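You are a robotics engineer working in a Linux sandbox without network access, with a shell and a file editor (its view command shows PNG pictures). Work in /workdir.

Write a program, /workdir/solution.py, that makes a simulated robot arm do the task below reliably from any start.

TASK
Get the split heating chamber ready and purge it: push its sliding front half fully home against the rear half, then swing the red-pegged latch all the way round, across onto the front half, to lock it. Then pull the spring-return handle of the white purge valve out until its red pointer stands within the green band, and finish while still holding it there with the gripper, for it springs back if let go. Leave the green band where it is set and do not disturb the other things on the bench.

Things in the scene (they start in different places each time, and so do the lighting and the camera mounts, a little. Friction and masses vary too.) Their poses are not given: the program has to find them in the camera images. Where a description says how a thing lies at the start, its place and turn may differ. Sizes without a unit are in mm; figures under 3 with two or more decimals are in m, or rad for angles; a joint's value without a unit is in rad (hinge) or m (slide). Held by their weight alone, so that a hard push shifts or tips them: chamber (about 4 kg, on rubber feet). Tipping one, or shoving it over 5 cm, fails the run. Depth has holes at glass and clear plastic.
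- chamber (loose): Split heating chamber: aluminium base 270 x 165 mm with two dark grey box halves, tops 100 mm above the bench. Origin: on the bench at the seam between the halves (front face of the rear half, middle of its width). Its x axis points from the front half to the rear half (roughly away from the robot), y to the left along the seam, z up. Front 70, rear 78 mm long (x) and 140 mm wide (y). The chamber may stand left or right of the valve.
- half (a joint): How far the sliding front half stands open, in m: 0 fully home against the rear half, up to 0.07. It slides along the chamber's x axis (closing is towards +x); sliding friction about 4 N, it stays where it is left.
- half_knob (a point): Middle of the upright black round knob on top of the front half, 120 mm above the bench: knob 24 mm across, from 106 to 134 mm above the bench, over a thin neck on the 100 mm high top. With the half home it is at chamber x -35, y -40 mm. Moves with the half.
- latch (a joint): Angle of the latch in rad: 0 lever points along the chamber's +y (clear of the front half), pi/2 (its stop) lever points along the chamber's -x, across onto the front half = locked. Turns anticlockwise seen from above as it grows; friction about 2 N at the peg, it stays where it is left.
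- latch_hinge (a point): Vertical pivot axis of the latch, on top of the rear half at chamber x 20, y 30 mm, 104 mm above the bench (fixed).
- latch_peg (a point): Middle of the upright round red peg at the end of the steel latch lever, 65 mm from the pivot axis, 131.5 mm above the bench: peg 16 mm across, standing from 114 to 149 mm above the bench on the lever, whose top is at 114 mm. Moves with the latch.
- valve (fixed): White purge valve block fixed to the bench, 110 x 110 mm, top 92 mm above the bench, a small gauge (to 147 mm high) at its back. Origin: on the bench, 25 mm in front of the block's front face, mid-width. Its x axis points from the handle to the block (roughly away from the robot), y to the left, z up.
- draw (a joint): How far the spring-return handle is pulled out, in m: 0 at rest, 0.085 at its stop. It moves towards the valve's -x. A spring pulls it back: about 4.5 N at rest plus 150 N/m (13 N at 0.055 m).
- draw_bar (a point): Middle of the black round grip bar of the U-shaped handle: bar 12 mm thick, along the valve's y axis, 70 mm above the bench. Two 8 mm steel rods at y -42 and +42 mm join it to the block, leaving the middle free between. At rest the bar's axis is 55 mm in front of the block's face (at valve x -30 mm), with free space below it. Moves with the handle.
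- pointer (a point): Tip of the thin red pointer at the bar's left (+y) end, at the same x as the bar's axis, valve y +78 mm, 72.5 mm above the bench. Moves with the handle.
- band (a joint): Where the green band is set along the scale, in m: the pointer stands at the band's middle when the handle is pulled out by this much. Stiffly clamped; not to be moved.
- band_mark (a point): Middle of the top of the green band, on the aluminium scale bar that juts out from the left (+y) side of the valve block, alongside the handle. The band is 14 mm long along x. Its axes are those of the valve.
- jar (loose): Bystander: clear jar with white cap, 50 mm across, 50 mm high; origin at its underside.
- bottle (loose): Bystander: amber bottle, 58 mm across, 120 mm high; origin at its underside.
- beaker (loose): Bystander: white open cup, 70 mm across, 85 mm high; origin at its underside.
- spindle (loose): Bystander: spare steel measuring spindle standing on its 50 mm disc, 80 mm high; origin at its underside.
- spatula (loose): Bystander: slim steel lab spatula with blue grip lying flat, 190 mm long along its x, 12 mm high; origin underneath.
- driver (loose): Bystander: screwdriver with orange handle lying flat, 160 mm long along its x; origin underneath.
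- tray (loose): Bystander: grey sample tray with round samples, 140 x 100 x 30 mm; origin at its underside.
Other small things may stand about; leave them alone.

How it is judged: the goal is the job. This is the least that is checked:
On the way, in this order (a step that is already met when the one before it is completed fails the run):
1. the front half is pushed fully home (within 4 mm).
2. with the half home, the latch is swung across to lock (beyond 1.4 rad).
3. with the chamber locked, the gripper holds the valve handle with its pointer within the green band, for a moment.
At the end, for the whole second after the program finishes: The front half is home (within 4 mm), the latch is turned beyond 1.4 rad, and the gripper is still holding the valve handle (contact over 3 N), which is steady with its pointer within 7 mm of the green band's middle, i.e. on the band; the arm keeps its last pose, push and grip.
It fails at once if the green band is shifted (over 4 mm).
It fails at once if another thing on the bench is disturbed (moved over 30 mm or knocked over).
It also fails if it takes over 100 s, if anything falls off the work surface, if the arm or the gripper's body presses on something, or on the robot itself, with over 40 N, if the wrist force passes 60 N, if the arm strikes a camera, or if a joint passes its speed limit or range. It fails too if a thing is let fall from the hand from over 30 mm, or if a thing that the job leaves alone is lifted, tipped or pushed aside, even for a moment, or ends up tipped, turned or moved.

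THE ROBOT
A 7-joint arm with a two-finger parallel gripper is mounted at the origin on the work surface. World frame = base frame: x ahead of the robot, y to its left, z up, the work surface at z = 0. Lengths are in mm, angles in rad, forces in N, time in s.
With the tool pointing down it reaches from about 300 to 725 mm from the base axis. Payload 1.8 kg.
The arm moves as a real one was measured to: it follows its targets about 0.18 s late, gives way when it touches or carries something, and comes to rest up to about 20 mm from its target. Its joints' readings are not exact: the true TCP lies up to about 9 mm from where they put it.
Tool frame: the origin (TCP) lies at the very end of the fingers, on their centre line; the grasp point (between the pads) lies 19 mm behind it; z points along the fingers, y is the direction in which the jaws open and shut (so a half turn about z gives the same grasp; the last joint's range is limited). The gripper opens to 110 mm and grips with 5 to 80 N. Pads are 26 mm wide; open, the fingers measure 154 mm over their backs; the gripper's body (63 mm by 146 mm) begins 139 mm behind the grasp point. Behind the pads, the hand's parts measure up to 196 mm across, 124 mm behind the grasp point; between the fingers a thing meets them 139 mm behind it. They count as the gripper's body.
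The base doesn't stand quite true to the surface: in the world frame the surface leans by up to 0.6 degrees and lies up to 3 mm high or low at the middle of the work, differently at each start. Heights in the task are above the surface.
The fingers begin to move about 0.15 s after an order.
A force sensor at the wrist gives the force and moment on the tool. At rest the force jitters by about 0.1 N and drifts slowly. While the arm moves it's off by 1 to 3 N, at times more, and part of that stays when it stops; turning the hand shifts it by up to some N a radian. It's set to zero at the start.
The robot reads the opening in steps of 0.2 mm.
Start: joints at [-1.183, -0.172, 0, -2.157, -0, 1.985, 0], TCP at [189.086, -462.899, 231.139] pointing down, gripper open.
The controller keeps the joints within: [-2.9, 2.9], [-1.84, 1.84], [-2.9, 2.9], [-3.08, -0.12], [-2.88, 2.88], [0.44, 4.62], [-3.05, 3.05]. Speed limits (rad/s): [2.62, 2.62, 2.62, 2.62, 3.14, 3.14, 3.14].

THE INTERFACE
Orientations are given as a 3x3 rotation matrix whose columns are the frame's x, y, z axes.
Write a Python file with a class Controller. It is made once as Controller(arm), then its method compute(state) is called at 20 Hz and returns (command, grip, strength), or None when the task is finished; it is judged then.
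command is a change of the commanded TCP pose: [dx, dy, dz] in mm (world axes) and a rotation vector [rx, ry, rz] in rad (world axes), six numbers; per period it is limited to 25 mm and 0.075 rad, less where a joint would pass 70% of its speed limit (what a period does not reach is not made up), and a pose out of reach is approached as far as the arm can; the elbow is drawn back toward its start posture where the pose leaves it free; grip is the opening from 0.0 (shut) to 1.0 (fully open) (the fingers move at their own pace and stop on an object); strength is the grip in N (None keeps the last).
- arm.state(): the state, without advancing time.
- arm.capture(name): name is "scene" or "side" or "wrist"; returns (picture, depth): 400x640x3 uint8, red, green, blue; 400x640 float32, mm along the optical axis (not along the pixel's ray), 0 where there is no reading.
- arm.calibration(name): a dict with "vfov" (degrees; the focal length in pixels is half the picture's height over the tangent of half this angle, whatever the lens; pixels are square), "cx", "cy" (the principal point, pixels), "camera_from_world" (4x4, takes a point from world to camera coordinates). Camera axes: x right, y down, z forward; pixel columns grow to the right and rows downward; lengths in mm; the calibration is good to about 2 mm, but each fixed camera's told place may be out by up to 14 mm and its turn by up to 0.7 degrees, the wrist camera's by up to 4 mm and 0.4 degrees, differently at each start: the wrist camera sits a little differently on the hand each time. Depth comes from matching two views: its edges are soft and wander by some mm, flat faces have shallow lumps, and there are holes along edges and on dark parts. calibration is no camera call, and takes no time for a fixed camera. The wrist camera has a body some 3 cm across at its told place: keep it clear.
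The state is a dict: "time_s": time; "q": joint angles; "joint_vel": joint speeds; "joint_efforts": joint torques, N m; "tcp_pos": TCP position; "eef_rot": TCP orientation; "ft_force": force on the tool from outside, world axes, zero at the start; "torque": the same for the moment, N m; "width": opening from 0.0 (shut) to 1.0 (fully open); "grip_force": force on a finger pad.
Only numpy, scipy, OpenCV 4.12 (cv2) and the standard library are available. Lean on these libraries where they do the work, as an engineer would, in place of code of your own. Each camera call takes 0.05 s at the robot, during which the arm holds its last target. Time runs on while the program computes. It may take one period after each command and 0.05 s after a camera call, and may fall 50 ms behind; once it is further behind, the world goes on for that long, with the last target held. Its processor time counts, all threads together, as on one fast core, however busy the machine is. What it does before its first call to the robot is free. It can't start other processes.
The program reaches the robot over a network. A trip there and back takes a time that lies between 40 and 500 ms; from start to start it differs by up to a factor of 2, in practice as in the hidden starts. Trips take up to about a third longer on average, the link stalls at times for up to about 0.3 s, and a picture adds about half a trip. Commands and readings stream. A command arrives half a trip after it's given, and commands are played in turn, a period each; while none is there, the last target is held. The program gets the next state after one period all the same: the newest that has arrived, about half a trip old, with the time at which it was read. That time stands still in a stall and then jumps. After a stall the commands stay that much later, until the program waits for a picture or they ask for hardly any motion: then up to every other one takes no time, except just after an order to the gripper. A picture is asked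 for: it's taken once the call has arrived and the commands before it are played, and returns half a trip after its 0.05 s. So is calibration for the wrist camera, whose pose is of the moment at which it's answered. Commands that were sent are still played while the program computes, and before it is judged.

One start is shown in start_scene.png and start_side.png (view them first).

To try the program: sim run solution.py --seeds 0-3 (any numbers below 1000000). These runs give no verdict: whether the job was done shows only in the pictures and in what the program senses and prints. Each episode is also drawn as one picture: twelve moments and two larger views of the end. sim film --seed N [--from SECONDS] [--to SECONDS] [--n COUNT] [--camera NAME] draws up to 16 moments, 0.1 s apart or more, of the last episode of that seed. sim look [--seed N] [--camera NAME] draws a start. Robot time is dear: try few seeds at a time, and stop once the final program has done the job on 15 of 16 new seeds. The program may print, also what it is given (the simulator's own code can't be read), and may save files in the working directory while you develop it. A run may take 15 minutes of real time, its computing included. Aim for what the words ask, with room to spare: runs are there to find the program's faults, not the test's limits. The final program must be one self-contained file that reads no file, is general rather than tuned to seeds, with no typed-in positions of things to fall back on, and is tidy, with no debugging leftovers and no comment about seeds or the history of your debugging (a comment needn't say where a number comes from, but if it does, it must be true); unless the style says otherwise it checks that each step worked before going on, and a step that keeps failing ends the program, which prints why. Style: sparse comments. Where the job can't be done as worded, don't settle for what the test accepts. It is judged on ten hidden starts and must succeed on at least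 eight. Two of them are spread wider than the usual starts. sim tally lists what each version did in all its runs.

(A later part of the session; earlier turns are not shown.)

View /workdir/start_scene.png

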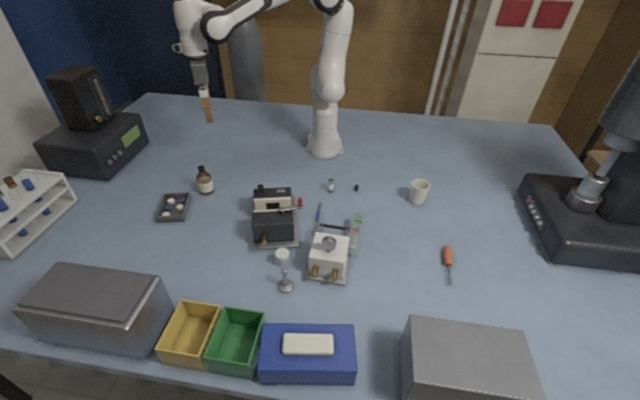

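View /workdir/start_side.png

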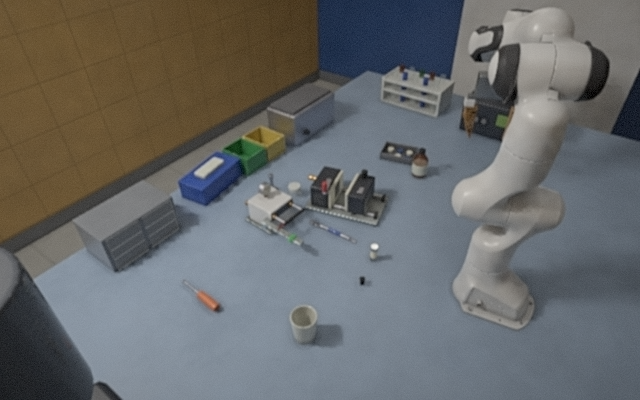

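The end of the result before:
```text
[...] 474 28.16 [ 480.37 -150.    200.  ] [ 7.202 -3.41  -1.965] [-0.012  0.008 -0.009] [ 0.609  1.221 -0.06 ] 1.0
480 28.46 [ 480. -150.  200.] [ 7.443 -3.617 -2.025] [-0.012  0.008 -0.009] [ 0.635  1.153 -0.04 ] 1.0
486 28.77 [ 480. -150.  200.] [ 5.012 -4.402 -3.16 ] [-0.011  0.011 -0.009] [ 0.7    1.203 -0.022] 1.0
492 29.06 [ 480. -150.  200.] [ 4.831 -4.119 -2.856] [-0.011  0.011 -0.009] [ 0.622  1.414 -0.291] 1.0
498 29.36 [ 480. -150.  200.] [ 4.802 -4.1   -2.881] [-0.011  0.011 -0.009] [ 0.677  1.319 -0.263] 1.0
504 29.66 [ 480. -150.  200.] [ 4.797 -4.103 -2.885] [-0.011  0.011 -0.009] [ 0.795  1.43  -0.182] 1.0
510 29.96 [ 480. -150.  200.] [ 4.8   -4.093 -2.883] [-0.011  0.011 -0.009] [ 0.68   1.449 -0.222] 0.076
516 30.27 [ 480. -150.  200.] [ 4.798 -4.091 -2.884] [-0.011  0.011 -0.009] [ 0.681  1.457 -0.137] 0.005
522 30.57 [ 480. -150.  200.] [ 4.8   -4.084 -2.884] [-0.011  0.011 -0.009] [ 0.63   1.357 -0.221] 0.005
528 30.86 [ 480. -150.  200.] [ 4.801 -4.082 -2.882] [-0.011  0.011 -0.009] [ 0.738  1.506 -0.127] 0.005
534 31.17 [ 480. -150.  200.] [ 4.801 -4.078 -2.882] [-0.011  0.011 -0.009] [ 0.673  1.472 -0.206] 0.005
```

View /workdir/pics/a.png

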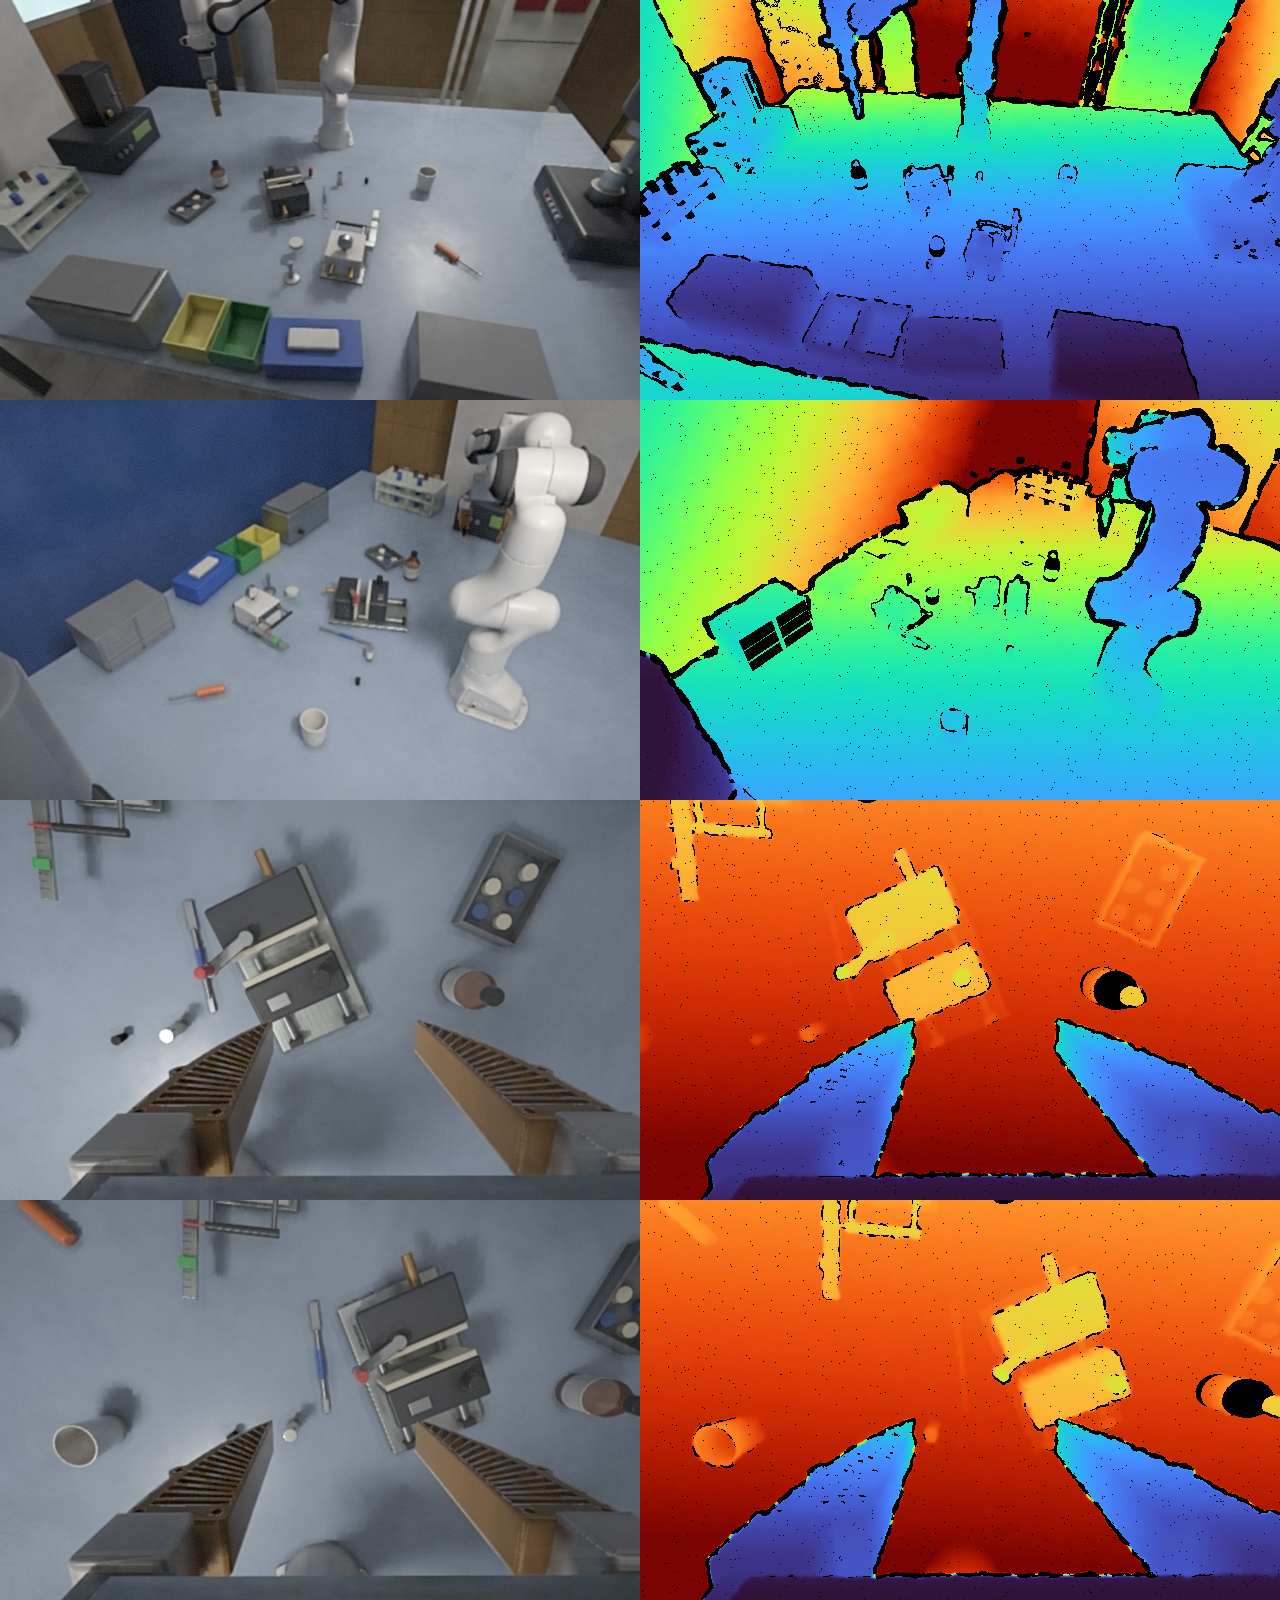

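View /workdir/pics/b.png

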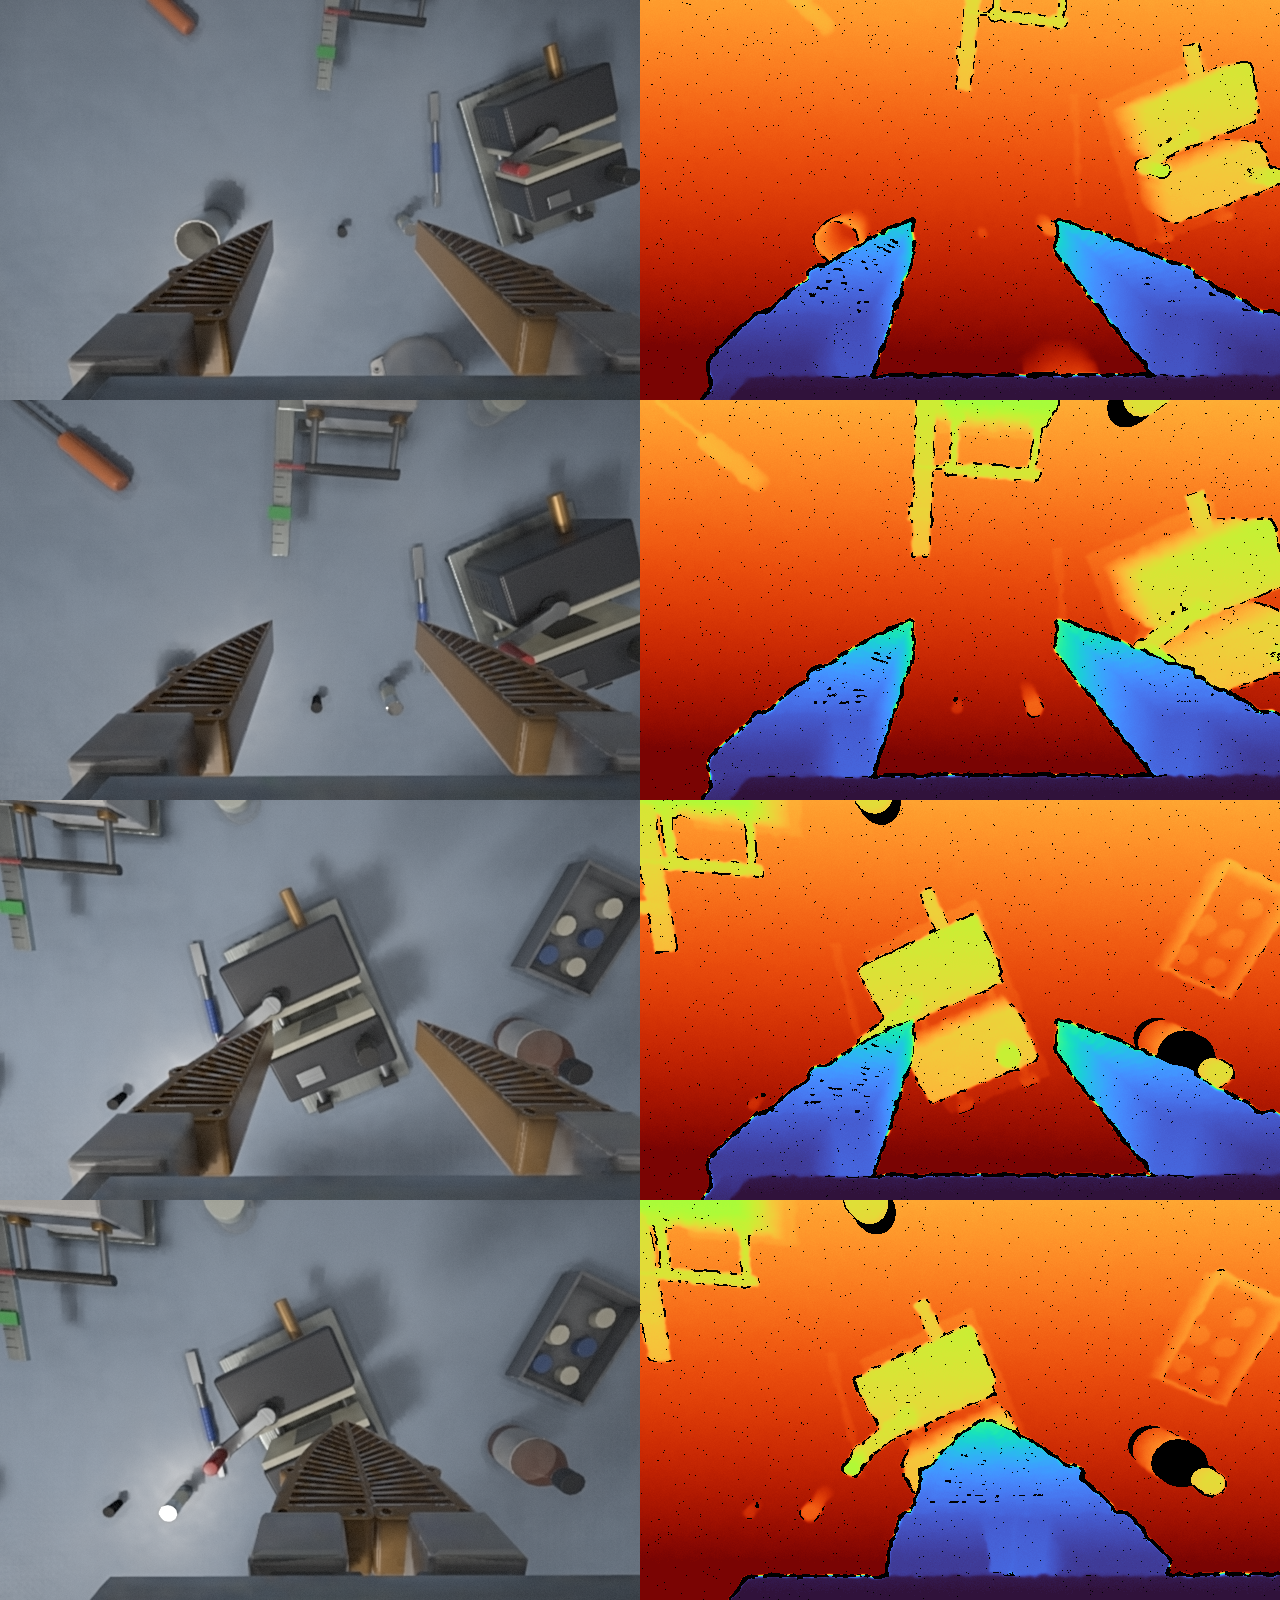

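```bash
cd /workdir; cat > dev/v2.py <<'E'
import pickle,numpy as np,cv2
np.set_printoptions(precision=3,suppress=True,linewidth=150)
log,caps=pickle.load(open('data/p1_0.pkl','rb'))
def cloud(c):
    cal=c['cal'];d=c['d'];f=200/np.tan(np.radians(cal['vfov']/2));v,u=np.mgrid[:400,:640]
    P=np.dstack([(u-cal['cx'])/f*d,(v-cal['cy'])/f*d,d]);W=np.linalg.inv(cal['camera_from_world'])
    return (P@W[:3,:3].T+W[:3,3])[d>0],c['im'][d>0]
out=[]
for i in (0,1,3,6,7):
    P,C=cloud(caps[i]); m=(abs(P[:,2])<25)&(P[:,0]>200)&(P[:,0]<800)&(abs(P[:,1])<450)
    for t in (10,5,3):
        A=np.c_[P[:,:2]-[500,0],np.ones(len(P))];k=np.linalg.lstsq(A[m],P[m,2],rcond=None)[0];h=P[:,2]-A@k;m=(abs(h)<t)&(P[:,0]>200)&(P[:,0]<800)&(abs(P[:,1])<450)
    print(i,k,h[m].std(), np.median(h[(h>90)&(h<110)&(P[:,0]<600)&(P[:,0]>300)&(abs(P[:,1]+170)<100)]))
    H=np.zeros((600,640,3),'u1');I=H.copy();o=np.argsort(h);
    for j in o:
        if h[j]>170: break
        p=(int(320-P[j,1]),int(850-P[j,0]))
        if 0<=p[0]<640 and 0<=p[1]<600:
            r=2 if i<2 else 1
            H[p[1]:p[1]+r+1,p[0]:p[0]+r+1]=np.clip(h[j]*1.5+15,1,255);I[p[1]:p[1]+r+1,p[0]:p[0]+r+1]=C[j][::-1]
    G=cv2.applyColorMap(H,cv2.COLORMAP_TURBO);G[H==0]=0
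    out.append(np.vstack([G,I]))
cv2.imwrite('pics/a.png',np.hstack(out[:2]));cv2.imwrite('pics/b.png',np.hstack(out[2:]))
c=caps[7]['im'];cv2.imwrite('pics/c.png',np.vstack([cv2.resize(c[70:330,170:460,::-1],None,fx=4,fy=4,interpolation=cv2.INTER_CUBIC),cv2.resize(caps[6]['im'][0:170,200:490,::-1],None,fx=4,fy=4,interpolation=cv2.INTER_CUBIC)]))
E
python3 dev/v2.py
```

View /workdir/pics/a.png

View /workdir/pics/b.png

View /workdir/pics/c.png

```text
0 [-0.008  0.005 -9.119] 1.6116557504785565 96.95131138027017
1 [ -0.015  -0.001 -10.418] 1.6529420422218601 99.9546807277841
3 [-0.008 -0.009  4.038] 1.0217336265332468 99.4385823868697
6 [ 0.001 -0.006  6.113] 0.8945887101438846 99.43392360364732
7 [-0.006 -0.012  3.332] 0.8920805764976216 99.5061067639686
```

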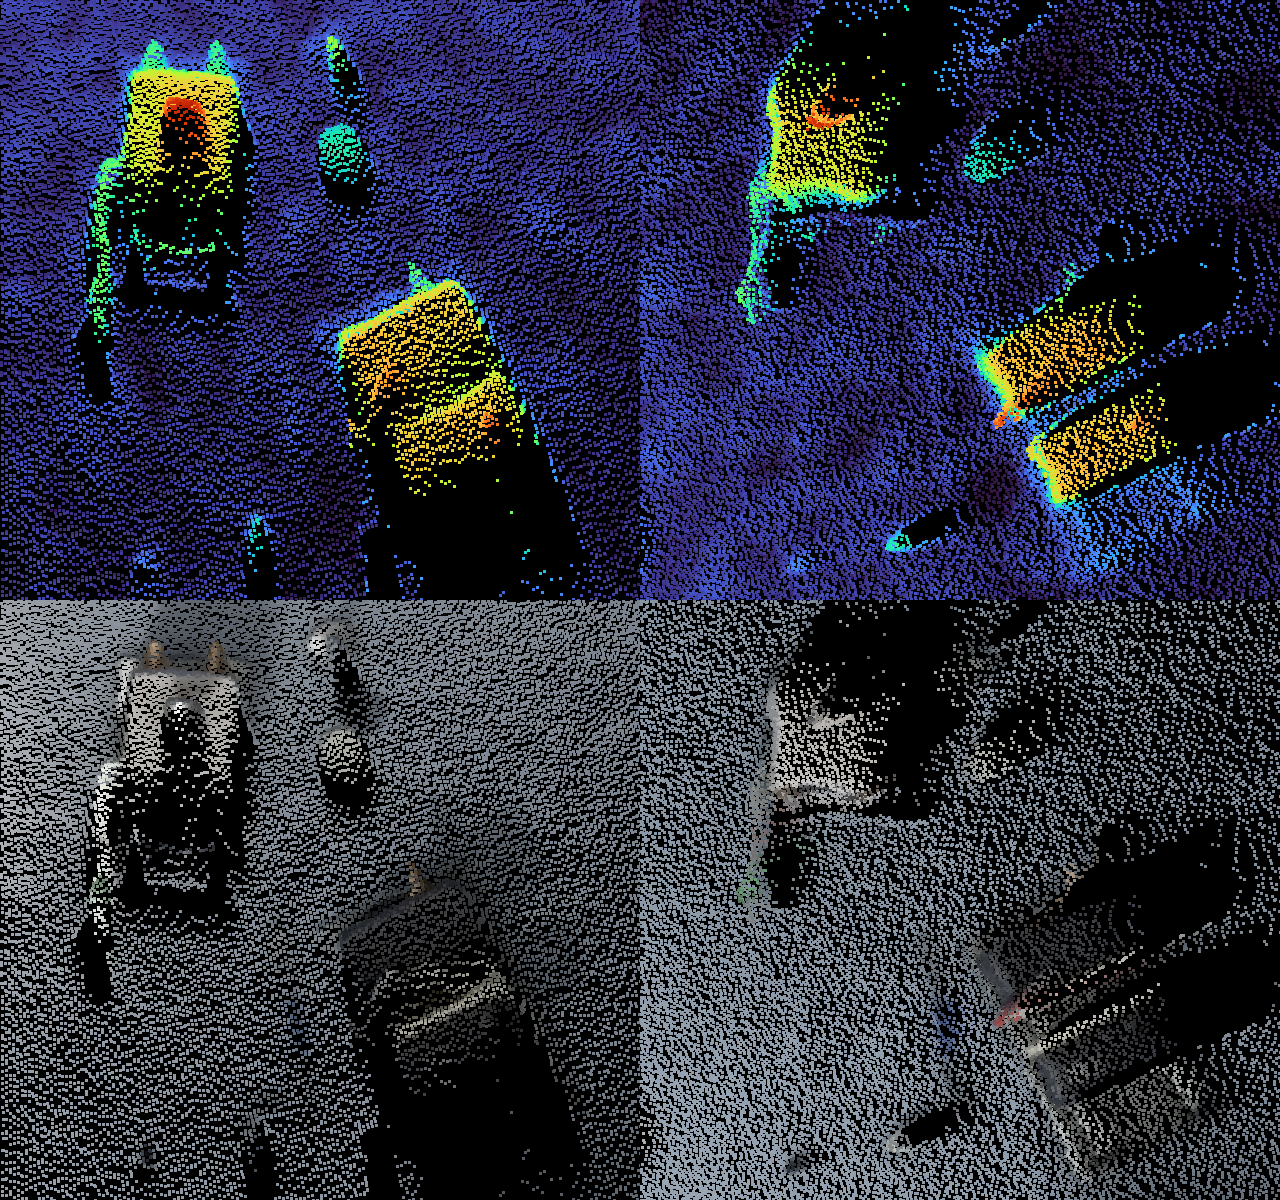

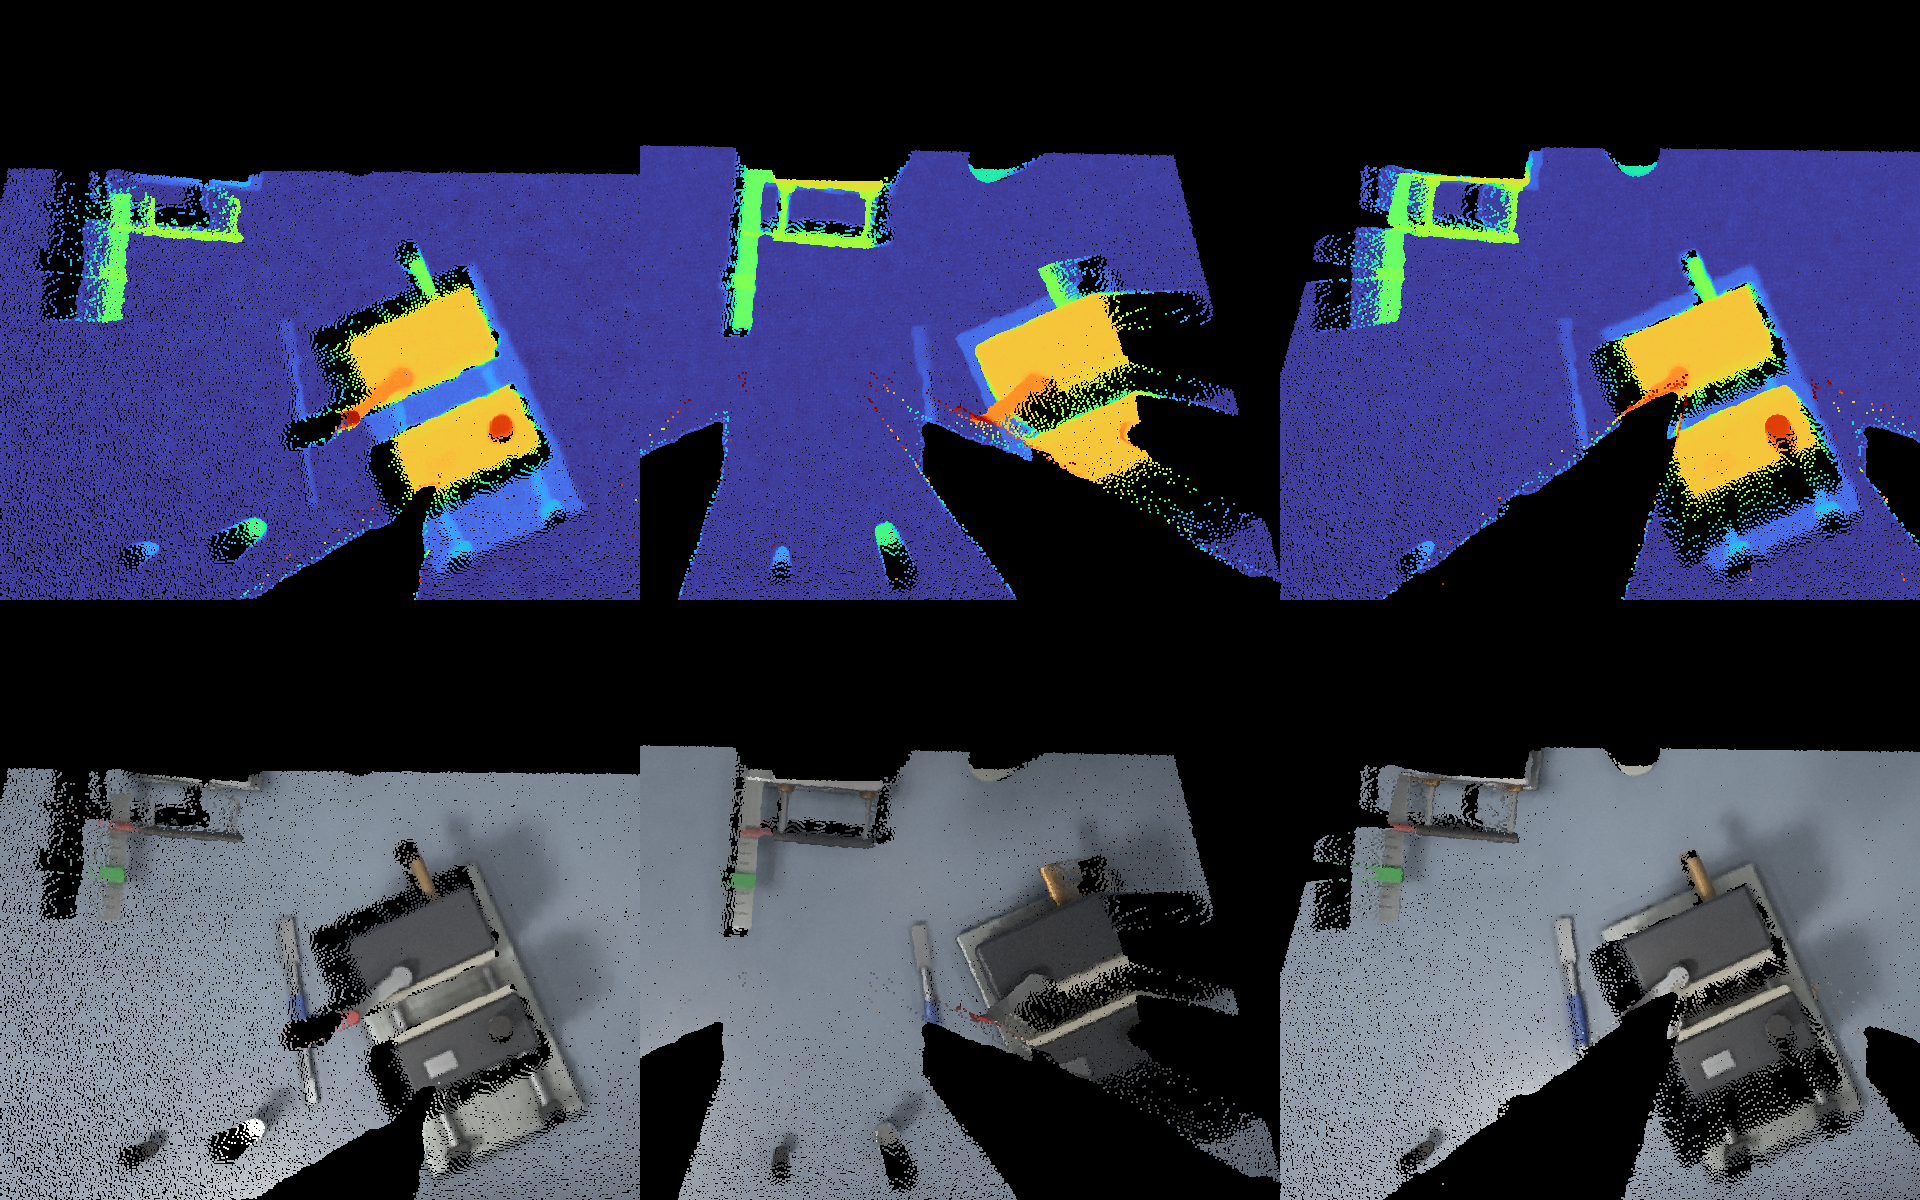

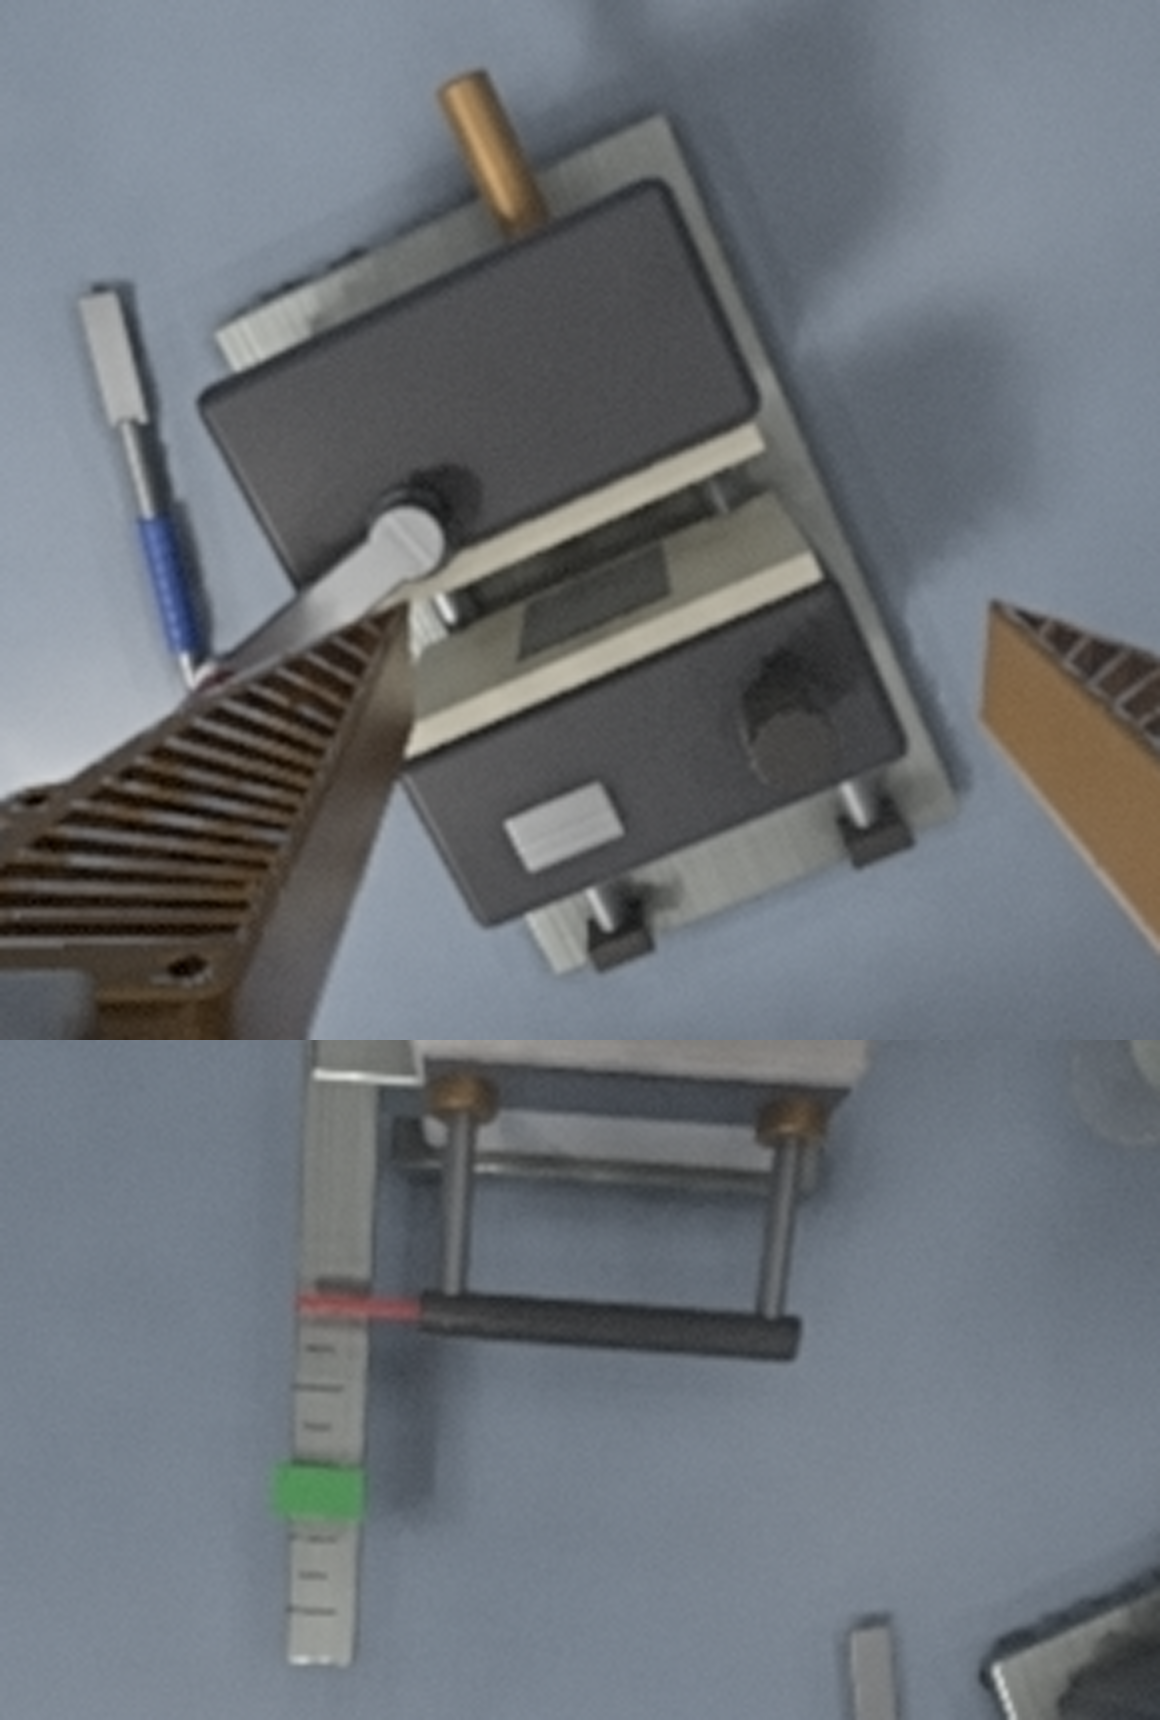

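```bash
cd /workdir; cat > dev/v3.py <<'E'
import pickle,numpy as np,cv2
np.set_printoptions(precision=1,suppress=True,linewidth=200)
log,caps=pickle.load(open('data/p1_0.pkl','rb'))
c=caps[6]
cal=c['cal'];d=c['d'];f=200/np.tan(np.radians(cal['vfov']/2));v,u=np.mgrid[:400,:640]
P=np.dstack([(u-cal['cx'])/f*d,(v-cal['cy'])/f*d,d]);W=np.linalg.inv(cal['camera_from_world'])
P=P@W[:3,:3].T+W[:3,3]; h=P[...,2]-(6.113+.001*(P[...,0]-500)-.006*P[...,1])
im=c['im'].astype(int)
g=(im[...,1]-np.maximum(im[...,0],im[...,2])>25)&(d>0); print('band',np.percentile(h[g],[10,50,90]),im[g].mean(0))
bar=(im.max(2)<70)&(h>66)&(h<80)&(v<90)&(v>55)&(u>300)&(u<410);B=P[bar][:,:2];m=B.mean(0);e=np.linalg.svd(B-m)[2][0];e*=np.sign(e[1]);print(m,e,np.median(h[bar]))
Q=P[...,:2]-m; X=Q@[e[1],-e[0]]-30;Y=Q@e
print('bar',np.percentile(Y[bar],[1,99]),np.percentile(X[bar],[1,99]))
s=(h>55)&(h<70)&(Y>55)&(Y<100)&(X<-40)&(X>-200)&(d>0);print('scale',np.percentile(Y[s],[2,98]),np.percentile(X[s],[1,99]),np.median(h[s]))
print('band',np.percentile(Y[g],[2,98]),np.percentile(X[g],[2,98]))
r=(im[...,0]-np.maximum(im[...,1],im[...,2])>25)&(abs(X+30)<20)&(abs(Y-60)<30);print('ptr',np.percentile(Y[r],[2,98]),np.percentile(X[r],[2,98]),im[r].mean(0),r.sum())
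s=(h>86)&(h<98)&(abs(Y)<50)&(X>0);print('block',np.percentile(X[s],[1,99]))
cv2.imwrite('pics/c.png',cv2.resize(caps[2]['im'][200:290,240:450,::-1],None,fx=7,fy=7,interpolation=cv2.INTER_NEAREST))
i=caps[2]['im'].astype(int);print((i[...,0]-i[...,2])[216:228,264:278]);print((i[...,0]-i[...,2])[216:228,412:426]);print(caps[2]['d'][216:228,264:278])
E
python3 dev/v3.py
```

View /workdir/pics/c.png

```text
band [61.2 66.7 68.2] [ 86.4 137.9  92.8]
[609.7 135.5] [0.1 1. ] 74.44388100362973
bar [-45.4  49.6] [-34.2 -24.4]
scale [66.9 85.6] [-122.8  -40.9] 63.7369005647762
band [66.9 91.1] [-83.4 -69.8]
ptr [54.4 82.2] [-31.2 -23.2] [126.8  87.6  87.9] 116
block [23.6 32.1]
[[-19 -19 -20 -19 -19 -19 -19 -19 -19 -19 -19 -19 -20 -20]
 [-19 -19 -19 -19 -18 -18 -18 -18 -18 -18 -19 -19 -19 -19]
 [-19 -18 -18 -17 -17 -16 -16 -16 -16 -18 -19 -19 -20 -20]
 [-17 -16 -16 -15 -14 -13 -13 -14 -14 -16 -18 -18 -19 -19]
 [-15 -14 -12 -10  -8  -8  -8  -9 -12 -14 -17 -18 -19 -19]
 [-11  -8  -7  -4  -3  -3  -4  -6 -10 -13 -16 -18 -18 -19]
 [ -4  -2   0   1   2   2   0  -4  -8 -13 -16 -18 -19 -19]
 [  3   4   6   7   6   5   2  -3  -8 -12 -16 -18 -19 -19]
 [  7   9  10  10   9   6   3  -3  -8 -13 -16 -18 -19 -19]
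 [ 12  13  12  10   9   6   2  -3  -9 -13 -16 -18 -19 -19]
 [ 15  14  13  11   8   5   1  -4  -9 -14 -16 -18 -19 -19]
 [ 16  15  13  11   7   4   0  -5 -10 -14 -16 -17 -18 -19]]
[[-23 -23 -23 -23 -23 -23 -22 -22 -23 -23 -24 -23 -23 -24]
 [-23 -23 -23 -23 -22 -22 -22 -22 -22 -22 -23 -23 -23 -23]
 [-23 -23 -23 -22 -22 -21 -20 -21 -20 -21 -22 -22 -22 -23]
 [-23 -23 -22 -21 -20 -19 -17 -17 -18 -19 -19 -20 -21 -21]
 [-23 -22 -21 -20 -18 -15 -14 -13 -13 -15 -17 -18 -18 -19]
 [-23 -23 -21 -19 -16 -12 -10  -8  -8 -11 -12 -14 -15 -16]
 [-22 -22 -21 -18 -14  -9  -6  -4  -4  -6  -8 -10 -11 -11]
 [-22 -21 -20 -17 -12  -7  -3   0  -1  -2  -4  -5  -7  -8]
 [-22 -21 -20 -16 -11  -5  -1   2   3   2   0  -2  -4  -4]
 [-22 -22 -20 -16 -10  -5   1   5   6   5   4   1   1  -1]
 [-22 -21 -19 -16 -10  -4   2   6   7   7   6   5   4   2]
 [-22 -21 -19 -15 -10  -3   2   7   8   9   8   8   6   5]]
[[462.3 462.6 462.  460.8 462.2 461.8 461.  462.7 460.9 462.4 461.4 459.9 460.4 459.5]
 [464.3 462.6 462.  461.4   0.  459.2 457.5 456.2 454.9 457.8 459.9 459.2 460.2 461.4]
 [461.1 462.3 458.7 453.7 448.1 438.2 431.2 421.1 415.1 425.2 443.8 456.6 462.  461.8]
 [460.8 454.  440.7 419.5   0.    0.    0.    0.    0.    0.    0.  437.4 457.7 463.8]
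 [  0.    0.    0.    0.    0.    0.    0.    0.    0.    0.    0.    0.  451.8 461.2]
 [  0.    0.    0.    0.    0.    0.  238.1 235.2 237.    0.    0.    0.  447.6 462.5]
 [  0.    0.    0.    0.  231.5 226.5 226.9 224.7 228.8   0.    0.    0.  447.2 463.6]
 [  0.    0.  231.7 227.4 223.  222.  220.4 220.7 227.8   0.    0.    0.  453.8 463.5]
 [230.3 227.7 223.7 221.8 220.4 219.4 219.  219.4 229.4   0.    0.  420.8 457.4 464.6]
 [221.1 221.7 221.6 219.6 218.6 217.2 217.8 220.  230.9   0.    0.    0.  459.6 465.9]
 [220.8 220.7 218.3 217.9 216.5 215.7 218.2 223.2   0.    0.    0.    0.  463.3 465.4]
 [218.4 219.6 218.7 215.  214.4 215.  218.4 229.5   0.    0.    0.  459.7 464.9 466.3]]
```

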